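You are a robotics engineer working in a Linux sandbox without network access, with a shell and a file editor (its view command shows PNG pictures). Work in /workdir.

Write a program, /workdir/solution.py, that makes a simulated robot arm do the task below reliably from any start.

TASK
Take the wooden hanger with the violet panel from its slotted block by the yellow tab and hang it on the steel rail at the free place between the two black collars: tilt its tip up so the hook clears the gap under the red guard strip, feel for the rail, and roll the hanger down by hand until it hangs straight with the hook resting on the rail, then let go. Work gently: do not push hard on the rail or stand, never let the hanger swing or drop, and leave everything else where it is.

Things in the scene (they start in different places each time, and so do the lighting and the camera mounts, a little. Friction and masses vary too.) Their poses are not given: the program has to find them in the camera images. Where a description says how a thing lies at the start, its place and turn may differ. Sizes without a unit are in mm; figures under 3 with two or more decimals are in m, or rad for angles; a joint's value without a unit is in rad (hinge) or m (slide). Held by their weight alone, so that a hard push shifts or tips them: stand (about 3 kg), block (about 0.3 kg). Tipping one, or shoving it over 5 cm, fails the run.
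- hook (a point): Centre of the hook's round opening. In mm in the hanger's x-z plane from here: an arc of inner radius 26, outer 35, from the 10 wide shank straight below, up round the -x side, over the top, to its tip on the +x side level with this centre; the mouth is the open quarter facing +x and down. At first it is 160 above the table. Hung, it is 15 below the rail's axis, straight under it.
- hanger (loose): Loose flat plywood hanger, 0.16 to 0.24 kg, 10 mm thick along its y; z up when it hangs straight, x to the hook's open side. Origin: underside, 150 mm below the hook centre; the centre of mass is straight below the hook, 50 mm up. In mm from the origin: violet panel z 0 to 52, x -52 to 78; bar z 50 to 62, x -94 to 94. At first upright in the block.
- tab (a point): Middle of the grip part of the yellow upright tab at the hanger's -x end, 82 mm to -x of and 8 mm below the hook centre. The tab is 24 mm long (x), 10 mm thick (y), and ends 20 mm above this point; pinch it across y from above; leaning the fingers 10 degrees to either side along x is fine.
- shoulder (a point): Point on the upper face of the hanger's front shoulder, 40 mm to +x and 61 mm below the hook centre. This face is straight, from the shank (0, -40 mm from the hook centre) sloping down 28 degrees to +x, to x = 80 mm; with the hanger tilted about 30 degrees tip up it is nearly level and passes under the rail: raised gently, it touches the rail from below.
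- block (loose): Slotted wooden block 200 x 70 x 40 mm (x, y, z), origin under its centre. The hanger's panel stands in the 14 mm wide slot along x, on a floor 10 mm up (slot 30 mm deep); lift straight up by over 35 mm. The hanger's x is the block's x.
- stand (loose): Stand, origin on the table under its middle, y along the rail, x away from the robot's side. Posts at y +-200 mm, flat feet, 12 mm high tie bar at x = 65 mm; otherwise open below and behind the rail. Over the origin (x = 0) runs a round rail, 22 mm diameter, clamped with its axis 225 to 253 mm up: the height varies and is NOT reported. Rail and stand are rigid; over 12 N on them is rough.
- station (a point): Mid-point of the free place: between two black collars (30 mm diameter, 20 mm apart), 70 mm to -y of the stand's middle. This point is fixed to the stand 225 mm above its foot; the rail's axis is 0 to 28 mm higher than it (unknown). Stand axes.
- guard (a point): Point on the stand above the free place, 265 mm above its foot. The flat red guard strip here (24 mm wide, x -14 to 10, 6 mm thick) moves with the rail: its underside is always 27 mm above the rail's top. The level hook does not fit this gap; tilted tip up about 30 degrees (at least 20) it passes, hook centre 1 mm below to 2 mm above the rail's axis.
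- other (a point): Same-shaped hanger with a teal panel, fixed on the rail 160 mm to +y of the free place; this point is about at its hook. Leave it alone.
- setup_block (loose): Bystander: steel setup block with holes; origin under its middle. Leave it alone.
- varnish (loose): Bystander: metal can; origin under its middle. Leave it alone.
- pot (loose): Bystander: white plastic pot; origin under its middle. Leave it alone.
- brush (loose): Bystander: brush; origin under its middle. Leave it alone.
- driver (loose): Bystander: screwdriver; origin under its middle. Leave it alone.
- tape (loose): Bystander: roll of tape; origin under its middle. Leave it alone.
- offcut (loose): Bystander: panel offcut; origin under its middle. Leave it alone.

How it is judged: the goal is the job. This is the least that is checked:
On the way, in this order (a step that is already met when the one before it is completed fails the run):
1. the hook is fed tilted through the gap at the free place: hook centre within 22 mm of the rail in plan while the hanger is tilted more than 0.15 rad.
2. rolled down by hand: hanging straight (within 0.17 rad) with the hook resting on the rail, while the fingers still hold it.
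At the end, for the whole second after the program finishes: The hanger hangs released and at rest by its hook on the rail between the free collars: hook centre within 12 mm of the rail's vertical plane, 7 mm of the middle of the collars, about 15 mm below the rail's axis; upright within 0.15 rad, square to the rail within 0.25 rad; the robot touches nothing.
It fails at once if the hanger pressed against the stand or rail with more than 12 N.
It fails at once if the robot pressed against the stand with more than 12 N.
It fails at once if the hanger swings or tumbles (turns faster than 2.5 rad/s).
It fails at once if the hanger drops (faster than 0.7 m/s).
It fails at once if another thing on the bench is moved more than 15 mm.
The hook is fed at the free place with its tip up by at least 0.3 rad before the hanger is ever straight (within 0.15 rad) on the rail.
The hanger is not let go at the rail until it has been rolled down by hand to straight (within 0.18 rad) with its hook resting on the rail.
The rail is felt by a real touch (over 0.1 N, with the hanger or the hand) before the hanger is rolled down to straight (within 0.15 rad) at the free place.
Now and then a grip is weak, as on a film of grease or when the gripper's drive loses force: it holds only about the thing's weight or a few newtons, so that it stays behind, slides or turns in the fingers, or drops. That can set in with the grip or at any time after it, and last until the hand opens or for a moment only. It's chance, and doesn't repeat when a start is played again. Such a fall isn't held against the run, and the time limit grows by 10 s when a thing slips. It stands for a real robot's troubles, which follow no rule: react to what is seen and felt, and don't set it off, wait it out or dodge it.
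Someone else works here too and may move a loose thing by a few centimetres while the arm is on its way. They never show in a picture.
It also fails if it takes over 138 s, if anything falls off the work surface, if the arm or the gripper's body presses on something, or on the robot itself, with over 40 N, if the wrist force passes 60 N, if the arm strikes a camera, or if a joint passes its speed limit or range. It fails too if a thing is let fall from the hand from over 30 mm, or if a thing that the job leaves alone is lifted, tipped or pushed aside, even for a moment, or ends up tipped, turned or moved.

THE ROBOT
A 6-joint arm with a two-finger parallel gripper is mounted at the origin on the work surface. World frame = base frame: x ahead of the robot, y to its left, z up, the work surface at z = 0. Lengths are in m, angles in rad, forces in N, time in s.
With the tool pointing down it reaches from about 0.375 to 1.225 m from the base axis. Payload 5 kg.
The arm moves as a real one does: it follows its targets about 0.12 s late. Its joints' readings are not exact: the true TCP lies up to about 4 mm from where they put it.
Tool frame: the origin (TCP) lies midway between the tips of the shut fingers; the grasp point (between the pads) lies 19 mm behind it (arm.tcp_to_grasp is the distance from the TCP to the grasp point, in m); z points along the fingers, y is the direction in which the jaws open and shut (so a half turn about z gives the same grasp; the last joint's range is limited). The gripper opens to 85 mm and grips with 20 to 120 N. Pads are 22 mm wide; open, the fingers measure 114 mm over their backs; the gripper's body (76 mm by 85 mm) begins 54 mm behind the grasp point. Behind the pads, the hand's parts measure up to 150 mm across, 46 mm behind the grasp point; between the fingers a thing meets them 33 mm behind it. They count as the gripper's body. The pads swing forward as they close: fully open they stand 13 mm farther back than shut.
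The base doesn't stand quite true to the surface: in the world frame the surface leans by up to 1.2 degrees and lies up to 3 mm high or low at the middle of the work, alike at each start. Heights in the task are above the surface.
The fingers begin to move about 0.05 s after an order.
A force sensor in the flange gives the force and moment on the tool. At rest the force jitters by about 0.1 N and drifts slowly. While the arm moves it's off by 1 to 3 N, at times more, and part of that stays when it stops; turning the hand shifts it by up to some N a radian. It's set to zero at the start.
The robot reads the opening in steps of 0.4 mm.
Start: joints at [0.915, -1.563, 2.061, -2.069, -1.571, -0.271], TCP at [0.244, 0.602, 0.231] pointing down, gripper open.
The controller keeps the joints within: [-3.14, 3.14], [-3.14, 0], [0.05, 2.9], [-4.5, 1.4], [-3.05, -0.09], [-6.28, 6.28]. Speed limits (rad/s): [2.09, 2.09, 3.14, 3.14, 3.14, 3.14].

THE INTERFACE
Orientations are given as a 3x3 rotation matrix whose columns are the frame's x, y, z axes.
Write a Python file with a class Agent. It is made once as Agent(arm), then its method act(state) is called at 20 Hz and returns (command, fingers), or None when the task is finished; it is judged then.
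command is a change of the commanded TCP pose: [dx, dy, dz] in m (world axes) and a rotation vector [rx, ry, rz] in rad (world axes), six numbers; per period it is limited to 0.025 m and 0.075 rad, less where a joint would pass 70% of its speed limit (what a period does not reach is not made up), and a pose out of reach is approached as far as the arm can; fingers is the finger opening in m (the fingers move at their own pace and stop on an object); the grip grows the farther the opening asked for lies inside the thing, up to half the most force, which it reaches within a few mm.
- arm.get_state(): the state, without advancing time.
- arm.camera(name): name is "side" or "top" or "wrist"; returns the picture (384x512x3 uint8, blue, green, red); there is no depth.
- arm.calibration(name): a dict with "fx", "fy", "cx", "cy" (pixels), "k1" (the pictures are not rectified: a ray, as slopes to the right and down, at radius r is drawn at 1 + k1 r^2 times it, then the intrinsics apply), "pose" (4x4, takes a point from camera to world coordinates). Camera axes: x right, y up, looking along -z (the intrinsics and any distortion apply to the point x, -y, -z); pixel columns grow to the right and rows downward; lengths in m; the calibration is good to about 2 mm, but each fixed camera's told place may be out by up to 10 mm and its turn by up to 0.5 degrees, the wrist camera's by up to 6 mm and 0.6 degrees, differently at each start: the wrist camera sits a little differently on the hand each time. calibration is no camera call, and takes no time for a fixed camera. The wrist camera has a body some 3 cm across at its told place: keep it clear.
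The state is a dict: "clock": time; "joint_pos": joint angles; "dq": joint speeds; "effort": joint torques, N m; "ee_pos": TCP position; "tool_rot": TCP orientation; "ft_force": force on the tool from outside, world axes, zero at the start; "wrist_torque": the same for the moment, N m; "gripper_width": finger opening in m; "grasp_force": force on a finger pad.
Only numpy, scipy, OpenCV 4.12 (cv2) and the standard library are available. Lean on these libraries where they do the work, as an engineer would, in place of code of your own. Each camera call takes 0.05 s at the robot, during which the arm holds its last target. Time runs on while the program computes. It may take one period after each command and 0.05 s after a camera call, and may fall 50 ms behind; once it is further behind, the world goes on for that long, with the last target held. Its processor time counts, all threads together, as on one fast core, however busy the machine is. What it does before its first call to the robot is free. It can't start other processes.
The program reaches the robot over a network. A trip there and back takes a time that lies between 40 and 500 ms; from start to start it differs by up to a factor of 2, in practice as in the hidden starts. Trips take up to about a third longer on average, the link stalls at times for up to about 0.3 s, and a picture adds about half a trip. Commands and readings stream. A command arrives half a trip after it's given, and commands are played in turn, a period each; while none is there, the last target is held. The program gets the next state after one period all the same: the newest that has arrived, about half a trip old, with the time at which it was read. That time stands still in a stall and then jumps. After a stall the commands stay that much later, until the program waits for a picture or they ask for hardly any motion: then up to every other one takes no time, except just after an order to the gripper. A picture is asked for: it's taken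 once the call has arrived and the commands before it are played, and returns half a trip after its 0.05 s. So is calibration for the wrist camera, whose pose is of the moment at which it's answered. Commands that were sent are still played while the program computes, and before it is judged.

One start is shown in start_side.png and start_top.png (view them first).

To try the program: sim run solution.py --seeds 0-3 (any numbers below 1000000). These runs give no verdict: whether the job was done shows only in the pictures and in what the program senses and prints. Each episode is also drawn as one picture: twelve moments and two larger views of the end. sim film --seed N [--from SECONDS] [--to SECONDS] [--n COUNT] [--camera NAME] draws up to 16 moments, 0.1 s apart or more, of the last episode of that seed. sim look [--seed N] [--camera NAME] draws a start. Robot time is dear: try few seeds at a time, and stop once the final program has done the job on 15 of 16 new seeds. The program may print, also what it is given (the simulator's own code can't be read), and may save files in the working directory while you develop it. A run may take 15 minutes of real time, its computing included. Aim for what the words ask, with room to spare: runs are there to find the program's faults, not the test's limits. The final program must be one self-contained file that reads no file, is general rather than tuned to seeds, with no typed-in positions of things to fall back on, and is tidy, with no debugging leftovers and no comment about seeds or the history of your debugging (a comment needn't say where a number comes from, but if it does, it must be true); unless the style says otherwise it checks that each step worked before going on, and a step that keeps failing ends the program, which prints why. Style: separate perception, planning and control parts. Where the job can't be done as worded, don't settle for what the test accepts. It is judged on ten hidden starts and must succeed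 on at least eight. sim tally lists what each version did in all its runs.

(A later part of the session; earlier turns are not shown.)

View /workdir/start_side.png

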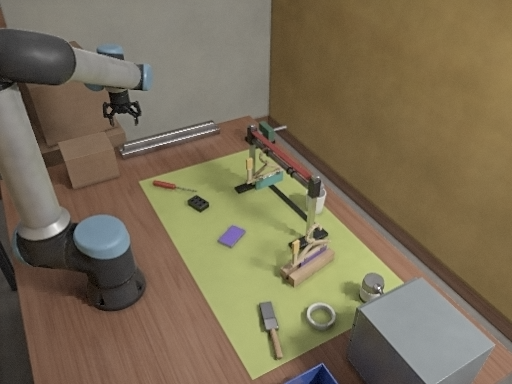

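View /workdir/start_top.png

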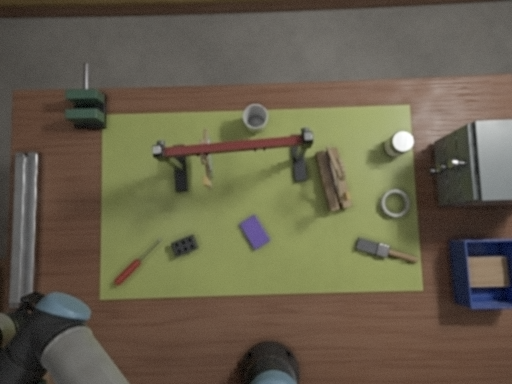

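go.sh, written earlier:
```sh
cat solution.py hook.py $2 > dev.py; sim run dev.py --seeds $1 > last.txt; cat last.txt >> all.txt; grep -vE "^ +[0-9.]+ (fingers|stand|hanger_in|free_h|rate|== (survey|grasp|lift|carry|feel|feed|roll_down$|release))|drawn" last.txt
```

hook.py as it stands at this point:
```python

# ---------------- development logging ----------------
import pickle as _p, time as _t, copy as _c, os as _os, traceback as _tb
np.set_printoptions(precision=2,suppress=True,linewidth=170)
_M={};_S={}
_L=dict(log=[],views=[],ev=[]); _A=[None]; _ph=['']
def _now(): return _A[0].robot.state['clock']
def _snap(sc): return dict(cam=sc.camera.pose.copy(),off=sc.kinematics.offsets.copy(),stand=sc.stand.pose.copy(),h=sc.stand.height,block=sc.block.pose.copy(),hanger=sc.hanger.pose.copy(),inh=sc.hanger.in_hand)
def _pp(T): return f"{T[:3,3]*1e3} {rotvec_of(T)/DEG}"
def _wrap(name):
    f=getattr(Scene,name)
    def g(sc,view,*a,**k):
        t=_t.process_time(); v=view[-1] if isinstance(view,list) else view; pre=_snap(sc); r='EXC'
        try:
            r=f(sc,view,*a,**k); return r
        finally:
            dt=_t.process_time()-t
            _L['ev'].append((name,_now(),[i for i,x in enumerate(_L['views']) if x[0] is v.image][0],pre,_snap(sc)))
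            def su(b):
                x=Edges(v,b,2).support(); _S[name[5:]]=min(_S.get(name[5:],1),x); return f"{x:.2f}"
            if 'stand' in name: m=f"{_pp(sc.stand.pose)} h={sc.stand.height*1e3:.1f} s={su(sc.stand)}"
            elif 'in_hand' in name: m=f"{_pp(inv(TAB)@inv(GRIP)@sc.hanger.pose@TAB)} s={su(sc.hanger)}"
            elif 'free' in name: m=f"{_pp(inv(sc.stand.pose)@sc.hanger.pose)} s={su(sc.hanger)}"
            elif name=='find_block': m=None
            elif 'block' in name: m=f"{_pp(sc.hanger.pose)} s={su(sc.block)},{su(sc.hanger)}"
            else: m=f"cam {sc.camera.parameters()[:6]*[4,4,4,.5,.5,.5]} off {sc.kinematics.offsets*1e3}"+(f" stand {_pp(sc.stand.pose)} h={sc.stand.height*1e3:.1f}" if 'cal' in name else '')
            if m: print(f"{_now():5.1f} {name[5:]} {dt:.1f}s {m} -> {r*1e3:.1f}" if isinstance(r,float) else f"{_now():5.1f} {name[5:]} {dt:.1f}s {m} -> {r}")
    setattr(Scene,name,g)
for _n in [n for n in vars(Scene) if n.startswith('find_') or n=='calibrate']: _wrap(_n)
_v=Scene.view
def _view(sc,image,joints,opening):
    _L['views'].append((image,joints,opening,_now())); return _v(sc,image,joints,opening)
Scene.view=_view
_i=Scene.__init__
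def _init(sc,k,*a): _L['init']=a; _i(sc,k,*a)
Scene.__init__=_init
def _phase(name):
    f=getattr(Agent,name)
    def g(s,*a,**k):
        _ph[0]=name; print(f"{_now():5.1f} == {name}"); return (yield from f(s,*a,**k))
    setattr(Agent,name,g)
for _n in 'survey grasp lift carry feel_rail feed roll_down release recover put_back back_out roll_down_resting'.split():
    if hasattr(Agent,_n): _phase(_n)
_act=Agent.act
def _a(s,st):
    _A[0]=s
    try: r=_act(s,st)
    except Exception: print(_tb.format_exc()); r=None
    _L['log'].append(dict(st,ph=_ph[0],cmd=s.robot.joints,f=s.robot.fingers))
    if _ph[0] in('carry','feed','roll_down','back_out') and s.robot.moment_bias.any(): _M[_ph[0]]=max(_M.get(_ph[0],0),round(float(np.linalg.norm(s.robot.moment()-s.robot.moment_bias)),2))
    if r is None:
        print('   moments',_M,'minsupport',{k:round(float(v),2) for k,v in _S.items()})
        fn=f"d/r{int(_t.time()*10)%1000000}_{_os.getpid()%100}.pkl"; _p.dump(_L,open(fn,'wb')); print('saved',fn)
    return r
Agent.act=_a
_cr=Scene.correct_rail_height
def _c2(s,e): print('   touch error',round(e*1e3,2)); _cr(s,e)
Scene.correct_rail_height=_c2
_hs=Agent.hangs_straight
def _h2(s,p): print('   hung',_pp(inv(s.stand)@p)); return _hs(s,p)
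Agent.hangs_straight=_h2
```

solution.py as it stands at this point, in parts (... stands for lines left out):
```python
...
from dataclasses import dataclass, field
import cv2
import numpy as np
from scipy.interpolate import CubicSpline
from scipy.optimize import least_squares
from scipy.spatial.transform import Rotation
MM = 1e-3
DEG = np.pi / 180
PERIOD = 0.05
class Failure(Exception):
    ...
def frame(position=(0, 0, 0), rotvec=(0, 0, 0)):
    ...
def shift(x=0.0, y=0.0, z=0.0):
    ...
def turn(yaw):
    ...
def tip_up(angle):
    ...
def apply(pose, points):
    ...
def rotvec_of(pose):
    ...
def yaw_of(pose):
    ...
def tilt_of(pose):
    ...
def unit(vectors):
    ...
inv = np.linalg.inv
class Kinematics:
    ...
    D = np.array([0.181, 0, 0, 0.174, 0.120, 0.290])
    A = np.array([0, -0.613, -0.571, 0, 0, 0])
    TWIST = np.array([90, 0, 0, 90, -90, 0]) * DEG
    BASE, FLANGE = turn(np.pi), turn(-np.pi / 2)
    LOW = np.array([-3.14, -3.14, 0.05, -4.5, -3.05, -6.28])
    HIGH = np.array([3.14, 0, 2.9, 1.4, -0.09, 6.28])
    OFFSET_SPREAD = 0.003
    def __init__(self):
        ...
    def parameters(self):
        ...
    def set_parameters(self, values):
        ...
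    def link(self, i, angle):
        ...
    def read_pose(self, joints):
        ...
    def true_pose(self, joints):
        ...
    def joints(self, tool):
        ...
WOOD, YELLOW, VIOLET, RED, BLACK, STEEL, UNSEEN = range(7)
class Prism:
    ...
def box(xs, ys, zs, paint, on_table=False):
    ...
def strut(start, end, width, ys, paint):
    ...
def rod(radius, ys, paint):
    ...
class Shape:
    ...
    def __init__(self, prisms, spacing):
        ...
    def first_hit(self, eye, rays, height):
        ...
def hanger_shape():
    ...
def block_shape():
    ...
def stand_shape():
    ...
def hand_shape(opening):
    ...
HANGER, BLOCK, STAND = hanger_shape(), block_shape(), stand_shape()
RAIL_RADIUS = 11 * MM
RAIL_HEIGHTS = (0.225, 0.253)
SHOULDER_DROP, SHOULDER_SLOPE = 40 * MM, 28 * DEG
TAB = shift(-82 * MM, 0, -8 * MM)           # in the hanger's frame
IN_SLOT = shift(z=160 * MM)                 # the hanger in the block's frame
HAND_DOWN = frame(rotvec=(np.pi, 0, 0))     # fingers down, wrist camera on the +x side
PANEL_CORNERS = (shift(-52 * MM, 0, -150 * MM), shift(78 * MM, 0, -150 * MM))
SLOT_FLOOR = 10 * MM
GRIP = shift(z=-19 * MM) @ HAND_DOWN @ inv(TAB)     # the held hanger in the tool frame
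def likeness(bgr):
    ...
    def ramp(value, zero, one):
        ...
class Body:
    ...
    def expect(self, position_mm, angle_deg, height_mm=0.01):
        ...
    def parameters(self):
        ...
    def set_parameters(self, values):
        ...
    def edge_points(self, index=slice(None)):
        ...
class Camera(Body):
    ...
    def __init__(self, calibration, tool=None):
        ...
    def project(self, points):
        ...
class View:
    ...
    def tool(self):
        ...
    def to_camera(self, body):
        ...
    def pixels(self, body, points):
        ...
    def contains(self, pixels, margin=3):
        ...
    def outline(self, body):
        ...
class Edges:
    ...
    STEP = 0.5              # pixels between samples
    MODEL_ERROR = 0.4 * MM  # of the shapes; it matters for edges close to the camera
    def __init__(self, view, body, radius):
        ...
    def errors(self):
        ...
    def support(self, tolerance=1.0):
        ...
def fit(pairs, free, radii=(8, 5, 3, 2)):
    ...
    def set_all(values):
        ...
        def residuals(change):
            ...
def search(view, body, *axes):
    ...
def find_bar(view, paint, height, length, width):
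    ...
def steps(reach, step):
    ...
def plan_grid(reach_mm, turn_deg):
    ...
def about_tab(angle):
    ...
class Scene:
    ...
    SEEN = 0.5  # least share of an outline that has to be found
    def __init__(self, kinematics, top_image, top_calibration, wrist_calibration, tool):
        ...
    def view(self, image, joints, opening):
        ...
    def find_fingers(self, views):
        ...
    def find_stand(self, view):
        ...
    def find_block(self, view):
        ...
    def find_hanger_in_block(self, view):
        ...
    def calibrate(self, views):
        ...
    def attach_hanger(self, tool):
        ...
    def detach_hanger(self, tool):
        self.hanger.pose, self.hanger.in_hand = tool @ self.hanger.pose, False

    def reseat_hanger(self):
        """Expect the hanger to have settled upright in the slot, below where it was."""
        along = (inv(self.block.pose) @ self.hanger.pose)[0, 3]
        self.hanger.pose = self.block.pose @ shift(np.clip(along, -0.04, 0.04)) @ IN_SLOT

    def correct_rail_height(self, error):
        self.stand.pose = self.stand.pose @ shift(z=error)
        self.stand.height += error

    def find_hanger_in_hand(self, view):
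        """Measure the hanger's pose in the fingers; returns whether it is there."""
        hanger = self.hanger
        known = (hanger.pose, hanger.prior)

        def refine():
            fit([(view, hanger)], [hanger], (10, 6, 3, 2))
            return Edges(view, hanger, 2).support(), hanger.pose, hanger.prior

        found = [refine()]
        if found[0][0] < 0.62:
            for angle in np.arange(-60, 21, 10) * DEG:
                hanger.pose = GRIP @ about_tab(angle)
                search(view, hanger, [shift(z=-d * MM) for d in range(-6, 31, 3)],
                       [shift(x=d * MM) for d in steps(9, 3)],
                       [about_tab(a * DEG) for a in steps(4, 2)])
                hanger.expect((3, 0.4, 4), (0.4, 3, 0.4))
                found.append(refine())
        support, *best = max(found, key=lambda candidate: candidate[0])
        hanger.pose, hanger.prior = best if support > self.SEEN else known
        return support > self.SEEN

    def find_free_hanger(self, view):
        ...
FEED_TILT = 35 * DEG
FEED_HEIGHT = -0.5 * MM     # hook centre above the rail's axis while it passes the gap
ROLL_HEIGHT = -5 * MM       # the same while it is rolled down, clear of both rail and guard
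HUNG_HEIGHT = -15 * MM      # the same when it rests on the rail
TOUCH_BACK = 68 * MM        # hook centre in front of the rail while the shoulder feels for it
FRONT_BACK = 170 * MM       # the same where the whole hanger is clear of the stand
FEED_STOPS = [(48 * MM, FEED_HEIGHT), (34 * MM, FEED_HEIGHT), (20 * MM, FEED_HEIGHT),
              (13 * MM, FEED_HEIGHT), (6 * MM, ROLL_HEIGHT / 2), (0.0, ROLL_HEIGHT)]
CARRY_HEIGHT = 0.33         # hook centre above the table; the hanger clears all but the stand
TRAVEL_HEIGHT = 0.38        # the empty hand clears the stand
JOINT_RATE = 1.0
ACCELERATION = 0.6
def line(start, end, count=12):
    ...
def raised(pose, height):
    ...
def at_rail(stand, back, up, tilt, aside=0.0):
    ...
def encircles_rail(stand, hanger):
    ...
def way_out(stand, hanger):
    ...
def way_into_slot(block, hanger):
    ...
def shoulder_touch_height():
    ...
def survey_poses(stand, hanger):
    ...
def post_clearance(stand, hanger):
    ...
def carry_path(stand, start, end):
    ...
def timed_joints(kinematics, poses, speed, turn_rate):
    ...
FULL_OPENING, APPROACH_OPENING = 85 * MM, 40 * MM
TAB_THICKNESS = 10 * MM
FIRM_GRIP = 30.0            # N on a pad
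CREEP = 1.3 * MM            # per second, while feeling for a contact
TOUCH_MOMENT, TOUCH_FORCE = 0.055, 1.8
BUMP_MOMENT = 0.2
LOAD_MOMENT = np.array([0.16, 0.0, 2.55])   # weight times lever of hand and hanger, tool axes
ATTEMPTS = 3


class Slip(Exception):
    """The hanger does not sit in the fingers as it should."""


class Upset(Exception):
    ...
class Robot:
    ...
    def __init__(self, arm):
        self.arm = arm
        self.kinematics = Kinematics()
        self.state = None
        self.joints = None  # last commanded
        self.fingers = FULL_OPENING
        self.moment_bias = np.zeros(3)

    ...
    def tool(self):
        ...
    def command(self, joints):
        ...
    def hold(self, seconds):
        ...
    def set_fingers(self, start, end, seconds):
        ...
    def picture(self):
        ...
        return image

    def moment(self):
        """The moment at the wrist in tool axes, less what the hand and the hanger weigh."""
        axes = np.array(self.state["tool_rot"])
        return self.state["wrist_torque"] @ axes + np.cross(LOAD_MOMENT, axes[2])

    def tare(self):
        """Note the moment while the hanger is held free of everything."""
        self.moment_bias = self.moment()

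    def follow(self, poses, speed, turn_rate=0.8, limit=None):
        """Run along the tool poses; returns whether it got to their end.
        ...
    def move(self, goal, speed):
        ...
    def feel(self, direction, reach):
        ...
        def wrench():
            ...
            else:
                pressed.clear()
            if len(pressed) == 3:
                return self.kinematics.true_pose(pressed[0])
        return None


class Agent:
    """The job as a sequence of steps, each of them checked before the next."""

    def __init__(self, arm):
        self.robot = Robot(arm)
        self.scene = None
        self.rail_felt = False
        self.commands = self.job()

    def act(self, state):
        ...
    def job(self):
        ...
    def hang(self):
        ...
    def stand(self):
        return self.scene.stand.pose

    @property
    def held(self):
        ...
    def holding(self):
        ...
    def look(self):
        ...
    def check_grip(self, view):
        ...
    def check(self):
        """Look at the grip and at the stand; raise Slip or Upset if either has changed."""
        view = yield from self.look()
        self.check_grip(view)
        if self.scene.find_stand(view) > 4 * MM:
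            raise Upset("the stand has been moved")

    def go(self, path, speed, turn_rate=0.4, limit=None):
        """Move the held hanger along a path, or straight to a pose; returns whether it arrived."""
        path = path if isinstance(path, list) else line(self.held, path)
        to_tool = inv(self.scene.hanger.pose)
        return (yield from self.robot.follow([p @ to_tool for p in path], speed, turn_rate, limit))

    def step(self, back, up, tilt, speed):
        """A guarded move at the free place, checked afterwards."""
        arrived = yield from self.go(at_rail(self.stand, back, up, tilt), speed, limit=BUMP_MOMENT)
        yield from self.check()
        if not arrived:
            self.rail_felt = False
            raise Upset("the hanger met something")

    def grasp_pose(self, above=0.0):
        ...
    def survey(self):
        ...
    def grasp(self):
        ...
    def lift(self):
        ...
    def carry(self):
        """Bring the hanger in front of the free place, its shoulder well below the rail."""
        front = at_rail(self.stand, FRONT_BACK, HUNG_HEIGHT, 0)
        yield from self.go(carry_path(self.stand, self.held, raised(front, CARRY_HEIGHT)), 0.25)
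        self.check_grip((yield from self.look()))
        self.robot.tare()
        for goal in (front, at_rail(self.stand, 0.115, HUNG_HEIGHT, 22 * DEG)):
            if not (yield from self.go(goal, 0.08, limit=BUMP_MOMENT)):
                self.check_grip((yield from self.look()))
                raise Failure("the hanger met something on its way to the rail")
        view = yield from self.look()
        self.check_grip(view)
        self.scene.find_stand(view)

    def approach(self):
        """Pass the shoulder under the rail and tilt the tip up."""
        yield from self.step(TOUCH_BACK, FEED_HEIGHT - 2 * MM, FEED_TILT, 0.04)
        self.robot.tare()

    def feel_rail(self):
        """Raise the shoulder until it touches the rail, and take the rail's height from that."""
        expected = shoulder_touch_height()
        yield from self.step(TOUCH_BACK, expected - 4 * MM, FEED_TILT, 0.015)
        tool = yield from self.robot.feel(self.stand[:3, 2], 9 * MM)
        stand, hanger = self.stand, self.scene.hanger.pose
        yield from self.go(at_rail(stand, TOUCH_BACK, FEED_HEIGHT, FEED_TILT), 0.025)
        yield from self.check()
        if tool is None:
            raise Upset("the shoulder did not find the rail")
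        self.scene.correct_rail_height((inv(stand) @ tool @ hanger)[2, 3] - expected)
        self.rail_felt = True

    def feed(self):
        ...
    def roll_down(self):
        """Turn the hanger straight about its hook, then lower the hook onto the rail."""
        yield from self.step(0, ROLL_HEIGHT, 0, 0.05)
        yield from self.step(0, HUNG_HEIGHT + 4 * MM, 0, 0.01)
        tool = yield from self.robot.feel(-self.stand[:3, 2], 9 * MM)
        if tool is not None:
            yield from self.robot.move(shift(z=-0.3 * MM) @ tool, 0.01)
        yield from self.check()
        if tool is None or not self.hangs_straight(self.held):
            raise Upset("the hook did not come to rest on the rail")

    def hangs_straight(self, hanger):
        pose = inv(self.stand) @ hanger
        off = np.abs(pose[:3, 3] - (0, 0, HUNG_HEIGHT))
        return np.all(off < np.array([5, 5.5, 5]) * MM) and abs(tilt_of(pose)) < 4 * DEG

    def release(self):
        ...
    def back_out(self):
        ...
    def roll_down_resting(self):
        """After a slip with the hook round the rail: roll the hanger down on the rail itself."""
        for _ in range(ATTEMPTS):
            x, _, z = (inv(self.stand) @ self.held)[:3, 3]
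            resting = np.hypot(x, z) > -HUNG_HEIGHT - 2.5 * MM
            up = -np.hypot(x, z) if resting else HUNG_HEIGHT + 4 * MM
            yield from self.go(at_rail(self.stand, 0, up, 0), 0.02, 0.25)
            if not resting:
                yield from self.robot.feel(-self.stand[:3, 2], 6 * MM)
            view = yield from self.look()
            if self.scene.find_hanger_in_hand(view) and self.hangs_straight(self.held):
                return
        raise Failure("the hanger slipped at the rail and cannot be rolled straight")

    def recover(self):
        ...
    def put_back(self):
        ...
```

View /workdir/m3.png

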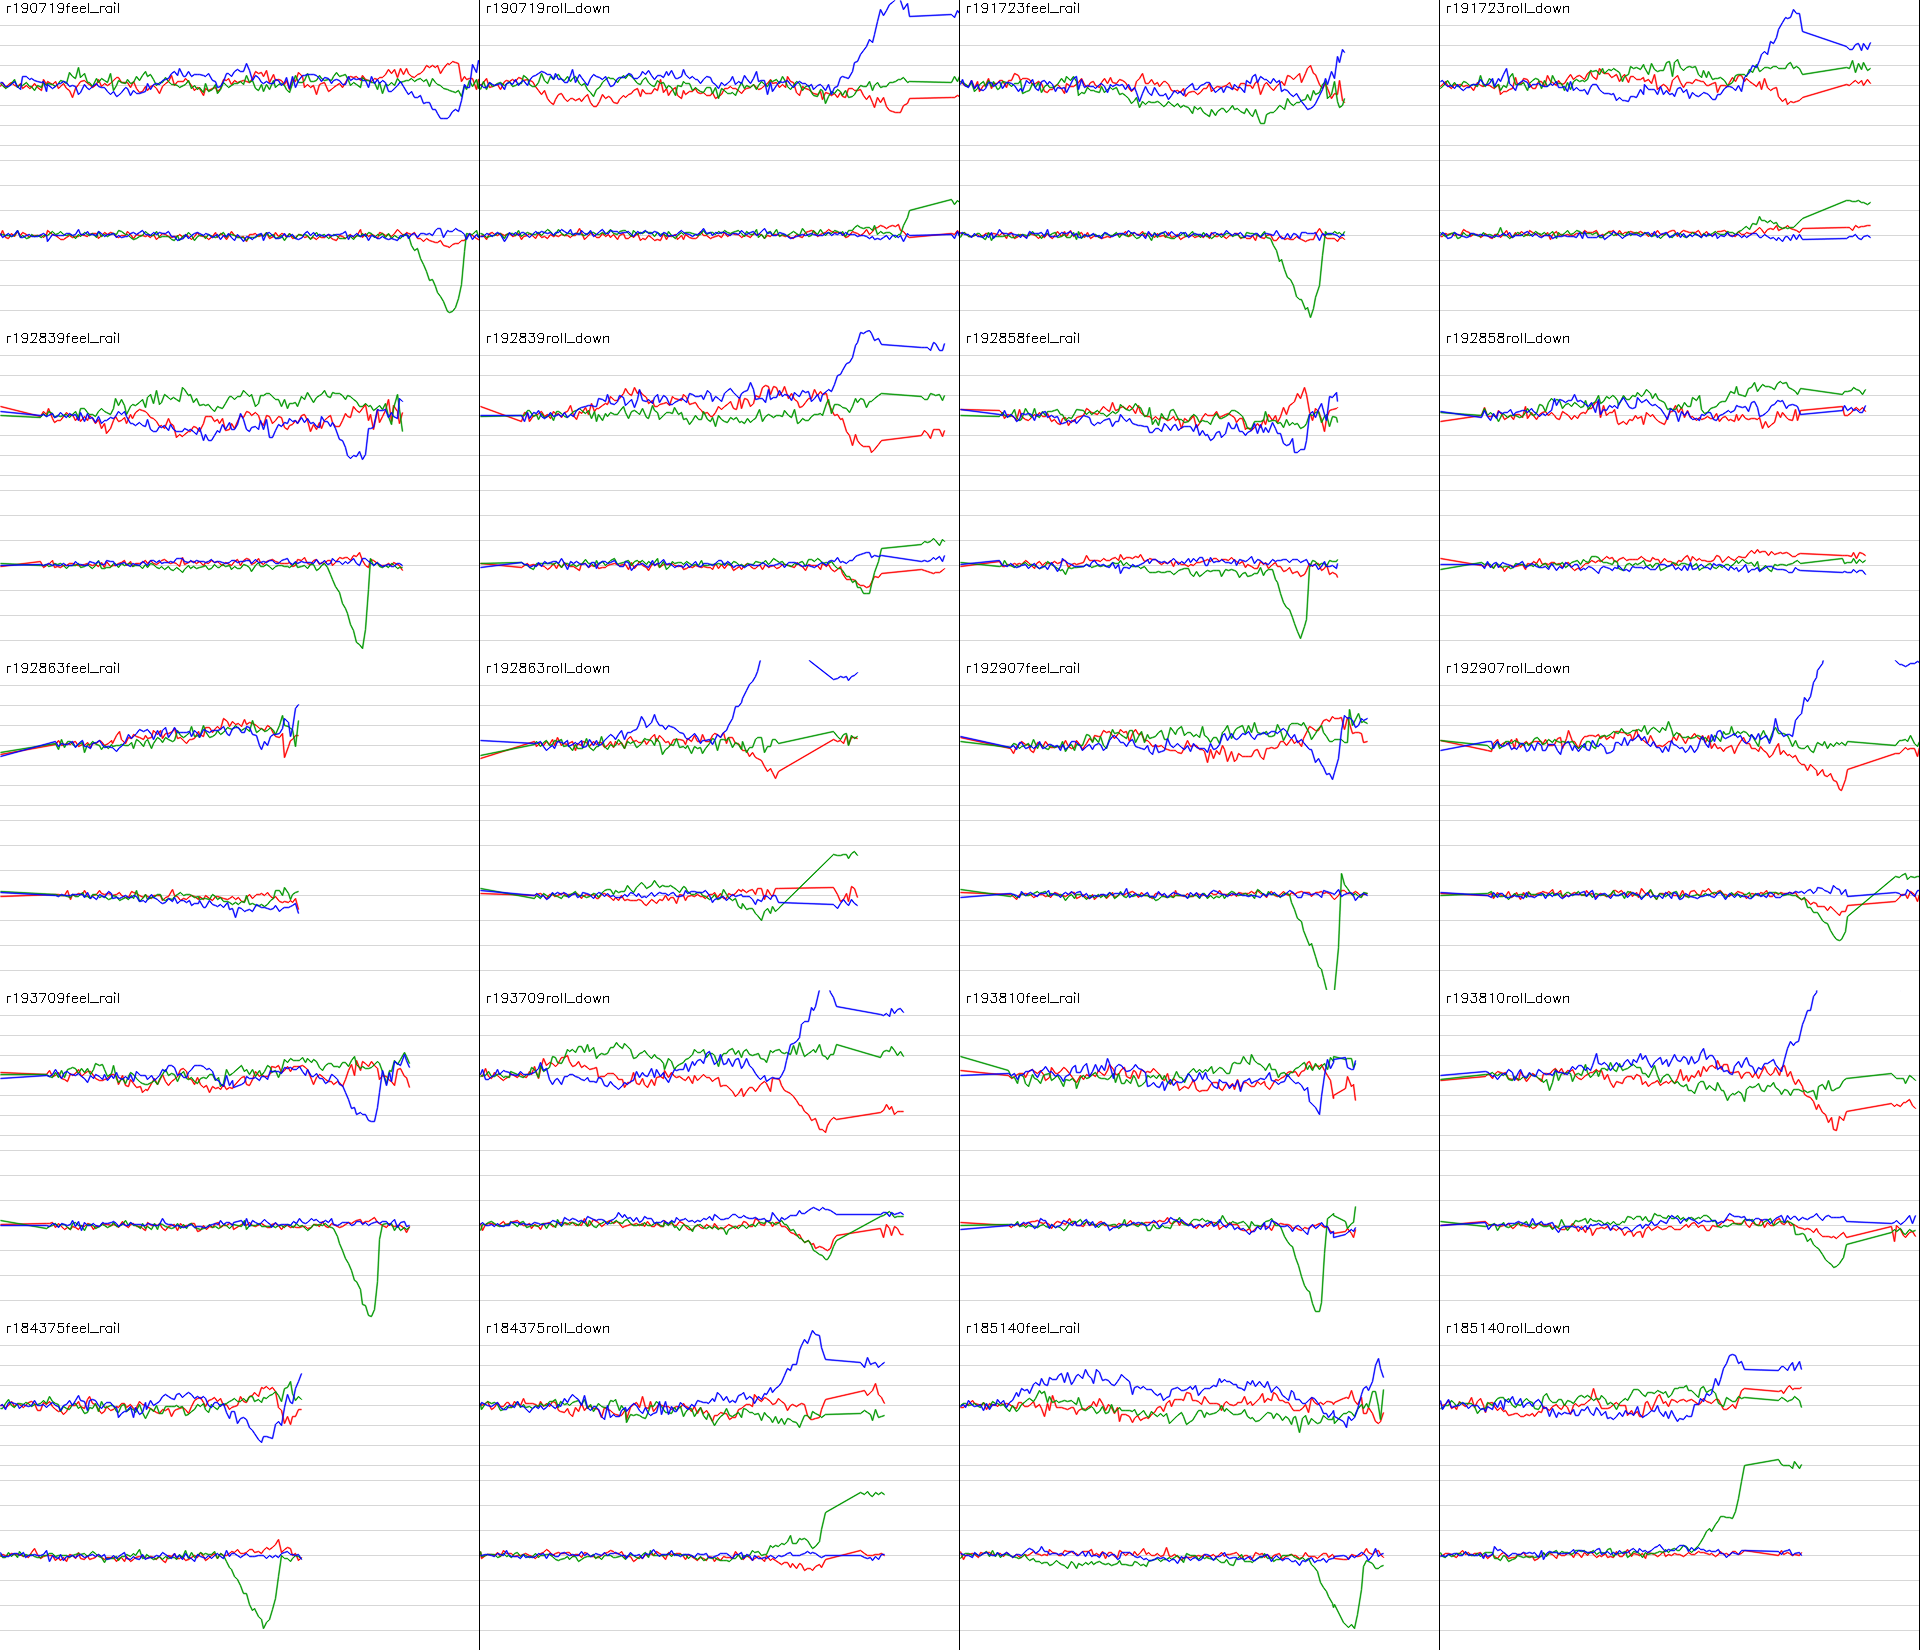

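```bash
cd /workdir; python3 - <<'E'
s=open('solution.py').read()
def rep(a,b):
    global s
    assert s.count(a)==1,(s.count(a),a); s=s.replace(a,b)
def cut(a,b,new):
    global s
    i=s.index(a);j=s.index(b,i) if b else len(s); s=s[:i]+new+s[j:]
cut("CREEP = ","ATTEMPTS = 3",'''TOUCH_MOMENT = 0.12         # N m: the shoulder has met the rail
TOUCH_GIVE = 0.3 * MM       # how far hand and hanger have yielded by then
SEAT_FORCE = 2.0            # N: the rail carries the hanger's weight
BUMP_MOMENT = 0.25          # N m: a contact where there should be none
BIAS_PER_RADIAN = 0.5       # N m: allowance for the sensor's shift as the hand turns
LOAD_MOMENT = np.array([0.16, 0.0, 2.7])    # weight times lever of hand and hanger, tool axes
''')
rep("        self.moment_bias = np.zeros(3)\n","")
cut("    def tare(self)","class Agent:",'''    def follow(self, poses, speed, turn_rate=0.8, guarded=False):
        """Run along the tool poses; returns whether it got to their end.

        A guarded motion ends when the wrist feels a bump: the hand then goes back to where it
        was just before.
        """
        baseline, start = self.moment(), self.tool
        trail, strained = [self.joints], 0
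        for joints in timed_joints(self.kinematics, poses, speed, turn_rate):
            yield self.command(joints)
            if not guarded:
                continue
            turned = np.linalg.norm(rotvec_of(inv(start) @ self.tool))
            if np.linalg.norm(self.moment() - baseline) < BUMP_MOMENT + BIAS_PER_RADIAN * turned:
                trail.append(self.state["joint_pos"])
                strained = 0
            else:
                strained += 1
            if strained == 2:
                yield from self.move(self.kinematics.true_pose(trail[-3:][0]), speed * 2)
                return False
        return True

    def move(self, goal, speed):
        yield from self.follow(line(self.tool, goal), speed)

    def feel(self, travel, speed, load, threshold):
        """Creep along the travel until load() rises by the threshold.

        The sensor wanders while the arm moves, so the rise is taken over the last second and
        counts only if it has grown further once the arm has stopped.
        Returns the tool pose at which the threshold was passed, or None without a contact.
        """
        def readings(seconds):
            values = []
            for command in self.hold(seconds):
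                yield command
                values.append(load())
            return values

        history = (yield from readings(0.4)) * 3
        for joints in timed_joints(self.kinematics, line(self.tool, shift(*travel) @ self.tool),
                                   speed, 1.0):
            clock = self.state["clock"]
            yield self.command(joints)
            if self.state["clock"] == clock:
                yield from self.hold(PERIOD)    # the link has stalled: do not press on blindly
                continue
            history.append(load())
            baseline = np.median(history[-24:-12])
            if np.mean(history[-2:]) - baseline > threshold:
                contact = self.kinematics.true_pose(self.state["joint_pos"])
                stopped = yield from readings(0.8)
                if np.mean(stopped[-4:]) - baseline > 1.4 * threshold:
                    return contact
        return None


''')
rep('''        return self.scene.stand.pose

''','''        """World pose of the free place, at the height at which the rail was felt."""
        return self.scene.stand.pose @ shift(z=self.felt_rise)

''')
rep("        self.rail_felt = False\n        self.commands","        self.rail_felt = False\n        self.felt_rise = 0.0    # of the rail above where it is seen\n        self.commands")
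cut("    def correct_rail_height","    def find_hanger_in_hand","")
rep("turn_rate=0.4, limit=None):","turn_rate=0.4, guarded=False):")
rep("        return (yield from self.robot.follow([p @ to_tool for p in path], speed, turn_rate, limit))","        tools = [pose @ to_tool for pose in path]\n        return (yield from self.robot.follow(tools, speed, turn_rate, guarded))")
s=s.replace("limit=BUMP_MOMENT","guarded=True").replace("        self.robot.tare()\n","")
rep('''        tool = yield from self.robot.feel(self.stand[:3, 2], 9 * MM)
        stand, hanger = self.stand, self.scene.hanger.pose
''','''        stand, hanger = self.stand, self.scene.hanger.pose
        tool = yield from self.robot.feel(stand[:3, 2] * 10 * MM, 1.3 * MM,
                                          lambda: -self.robot.moment()[1], TOUCH_MOMENT)
''')
rep("self.scene.correct_rail_height((inv(stand) @ tool @ hanger)[2, 3] - expected)","self.felt_rise += (inv(stand) @ tool @ hanger)[2, 3] - TOUCH_GIVE - expected")
cut("        yield from self.step(0, HUNG_HEIGHT + 4","    def hangs_straight",'''        yield from self.step(0, HUNG_HEIGHT + 2.5 * MM, 0, 0.01)
        seated = yield from self.seat()
        yield from self.check()
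        if not (seated and self.hangs_straight(self.held)):
            raise Upset("the hook did not come to rest on the rail")

    def seat(self):
        """Lower the hook until the rail carries it; returns whether it does."""
        robot, up = self.robot, self.stand[:3, 2]
        tool = yield from robot.feel(-up * 8 * MM, 0.9 * MM,
                                     lambda: robot.state["ft_force"] @ up, SEAT_FORCE)
        if tool is not None:
            yield from robot.move(shift(*-up * 0.15 * MM) @ tool, 0.01)
        return tool is not None

''')
rep("else HUNG_HEIGHT + 4 * MM","else HUNG_HEIGHT + 2.5 * MM")
rep("yield from self.robot.feel(-self.stand[:3, 2], 6 * MM)","yield from self.seat()")
open('solution.py','w').write(s)
h=open('hook.py').read()
i=h.index("_cr=Scene");j=h.index("_hs=");h=h[:i]+h[j:]
i=h.index("    if _ph[0] in('carry'");j=h.index("    if r is None:\n        print('   mom");h=h[:i]+h[j:]
h=h.replace("print('   moments',_M,","print('   rise',round(s.felt_rise*1e3,2),'guard share',_M,")
h+='''_fo=Robot.follow
def _f2(s,poses,speed,turn_rate=0.8,guarded=False):
    b,st=s.moment(),s.tool; g=_fo(s,poses,speed,turn_rate,guarded)
    while True:
        try: yield next(g)
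        except StopIteration as e: return e.value
        if guarded: _M[_ph[0]]=max(_M.get(_ph[0],0),round(float(np.linalg.norm(s.moment()-b)/(BUMP_MOMENT+BIAS_PER_RADIAN*np.linalg.norm(rotvec_of(inv(st)@s.tool)))),2))
Robot.follow=_f2
_fe=Robot.feel
def _fe2(s,travel,speed,load,th):
    v=[]
    def l(): v.append(load()); return v[-1]
    r=yield from _fe(s,travel,speed,l,th)
    print('   feel',r is not None,'rise at rest',round(np.mean(v[-4:])-np.median(v[-40:-28]),2) if len(v)>40 else len(v)); return r
Robot.feel=_fe2
'''
open('hook.py','w').write(h)
import pickle
L=pickle.load(open('d/r192839_72.pkl','rb'))['log']
print([(round(x['f']*1e3,1),round(x['grasp_force'],1),round(x['gripper_width']*1e3,1)) for x in L if x['ph']=='release'][:28])
E
sh go.sh 101; sh go.sh 103; sh go.sh 106-109
```

```text
[(np.float64(6.0), 59.2, 9.4), (np.float64(6.7), 59.2, 9.4), (np.float64(7.5), 59.2, 9.4), (np.float64(8.2), 59.2, 9.4), (np.float64(8.9), 59.2, 9.4), (np.float64(9.7), 59.2, 9.4), (np.float64(10.4), 59.2, 9.4), (np.float64(11.2), 59.2, 9.4), (np.float64(11.9), 59.2, 9.4), (np.float64(12.6), 59.2, 9.4), (np.float64(13.4), 59.2, 9.4), (np.float64(14.1), 59.2, 9.4), (np.float64(14.8), 31.5, 9.8), (np.float64(15.6), 0.0, 10.2), (np.float64(16.3), 0.0, 11.0), (np.float64(17.1), 0.0, 11.8), (np.float64(17.8), 0.0, 12.6), (np.float64(18.5), 0.0, 13.0), (np.float64(19.3), 0.0, 14.1), (np.float64(20.0), 0.0, 14.5), (np.float64(20.0), 0.0, 15.3), (np.float64(22.2), 0.0, 16.1), (np.float64(24.4), 0.0, 16.9), (np.float64(26.7), 0.0, 17.7), (np.float64(28.9), 0.0, 18.5), (np.float64(31.1), 0.0, 18.9), (np.float64(33.3), 0.0, 20.0), (np.float64(35.6), 0.0, 20.0)]
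seed 101: ran (83.21 s, 5.76 s of it while the program computed)
  peaks (forces smoothed over 0.04 s; joint_speed as a share of its limit): {'wrist_N': 4.44, 'joint_speed': 0.34}
  printed:
       feel True rise at rest 0.51
       feel True rise at rest 5.11
       hung [ -0.2    0.01 -16.79] [-0.09 -0.03 -0.17]
       hung [ -0.65  -0.35 -16.51] [ 0.3  -0.23  0.12]
    The hanger hangs at the free place.
       rise 0.63 guard share {'carry': 0.41, 'feel_rail': 0.23, 'feed': 0.38, 'roll_down': 0.23} minsupport {'stand': 0.73, 'hanger_in_block': 0.87, 'hanger_in_hand': 0.81, 'free_hanger': 0.79}
    saved d/r196492_98.pkl
1 run
seed 103: ran (65.6 s, 3.62 s of it while the program computed)
  peaks (forces smoothed over 0.04 s; joint_speed as a share of its limit): {'wrist_N': 2.65, 'joint_speed': 0.31}; upsets: ['stand was moved 18 mm at 30.9 s']
  printed:
    Backing out: the stand has been moved
     32.8 == back_out
       feel False rise at rest 0.01
    Backing out: the shoulder did not find the rail
     48.3 == back_out
       feel False rise at rest -0.01
    Backing out: the shoulder did not find the rail
     63.1 == back_out
    Giving up: the hook cannot be fed onto the rail
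       rise 0.0 guard share {'carry': 0.29, 'back_out': 0.35, 'feel_rail': 0.34} minsupport {'stand': 0.82, 'hanger_in_block': 0.82, 'hanger_in_hand': 0.67}
    saved d/r197289_88.pkl
1 run
seed 106: ran (77.22 s, 5.72 s of it while the program computed)
  peaks (forces smoothed over 0.04 s; joint_speed as a share of its limit): {'wrist_N': 3.73, 'joint_speed': 0.45}
  printed:
       feel True rise at rest 0.35
       feel True rise at rest 3.5
       hung [ -0.14   0.04 -16.66] [ 0.01 -0.28  0.07]
       hung [  0.6   -1.09 -16.67] [-0.28 -0.43 -1.  ]
    The hanger hangs at the free place.
       rise 0.81 guard share {'carry': 0.21, 'feel_rail': 0.15, 'feed': 0.31, 'roll_down': 0.21} minsupport {'stand': 0.67, 'hanger_in_block': 0.89, 'hanger_in_hand': 0.77, 'free_hanger': 0.75}
    saved d/r198273_94.pkl
seed 107: ran (81.84 s, 5.55 s of it while the program computed)
  peaks (forces smoothed over 0.04 s; joint_speed as a share of its limit): {'wrist_N': 4.51, 'joint_speed': 0.44}
  printed:
       feel True rise at rest 0.47
       feel True rise at rest 4.28
       hung [ -0.13   0.4  -16.91] [ 0.18 -0.34  0.21]
       hung [ -0.05  -0.18 -16.53] [ 0.07  0.98 -0.63]
    The hanger hangs at the free place.
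       rise 0.55 guard share {'carry': 0.32, 'feel_rail': 0.44, 'feed': 0.5, 'roll_down': 0.33} minsupport {'stand': 0.71, 'hanger_in_block': 0.83, 'hanger_in_hand': 0.83, 'free_hanger': 0.82}
    saved d/r198274_96.pkl
seed 108: ran (80.12 s, 6.03 s of it while the program computed)
  peaks (forces smoothed over 0.04 s; joint_speed as a share of its limit): {'wrist_N': 4.01, 'joint_speed': 0.33}; upsets: ['stand was moved 27 mm at 32.3 s']
  printed:
       feel True rise at rest 0.43
       feel True rise at rest 4.31
       hung [ -0.13   0.14 -16.52] [-0.03 -0.09 -0.05]
       hung [ -0.54  -0.79 -15.8 ] [-0.24  0.14 -0.41]
    The hanger hangs at the free place.
       rise 0.78 guard share {'carry': 0.22, 'feel_rail': 0.17, 'feed': 0.17, 'roll_down': 0.14} minsupport {'stand': 0.75, 'hanger_in_block': 0.87, 'hanger_in_hand': 0.73, 'free_hanger': 0.84}
    saved d/r198286_98.pkl
seed 109: ran (76.7 s, 5.63 s of it while the program computed)
  peaks (forces smoothed over 0.04 s; joint_speed as a share of its limit): {'wrist_N': 4.09, 'joint_speed': 0.46}
  printed:
       feel True rise at rest 0.4
       feel True rise at rest 3.67
       hung [  0.03   0.28 -16.03] [-0.14  0.12 -0.12]
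       hung [  0.21  -0.71 -16.15] [-0.42  0.4  -1.18]
    The hanger hangs at the free place.
       rise 0.64 guard share {'carry': 0.22, 'feel_rail': 0.19, 'feed': 0.29, 'roll_down': 0.27} minsupport {'stand': 0.8, 'hanger_in_block': 0.87, 'hanger_in_hand': 0.83, 'free_hanger': 0.72}
    saved d/r198230_0.pkl
4 run
```

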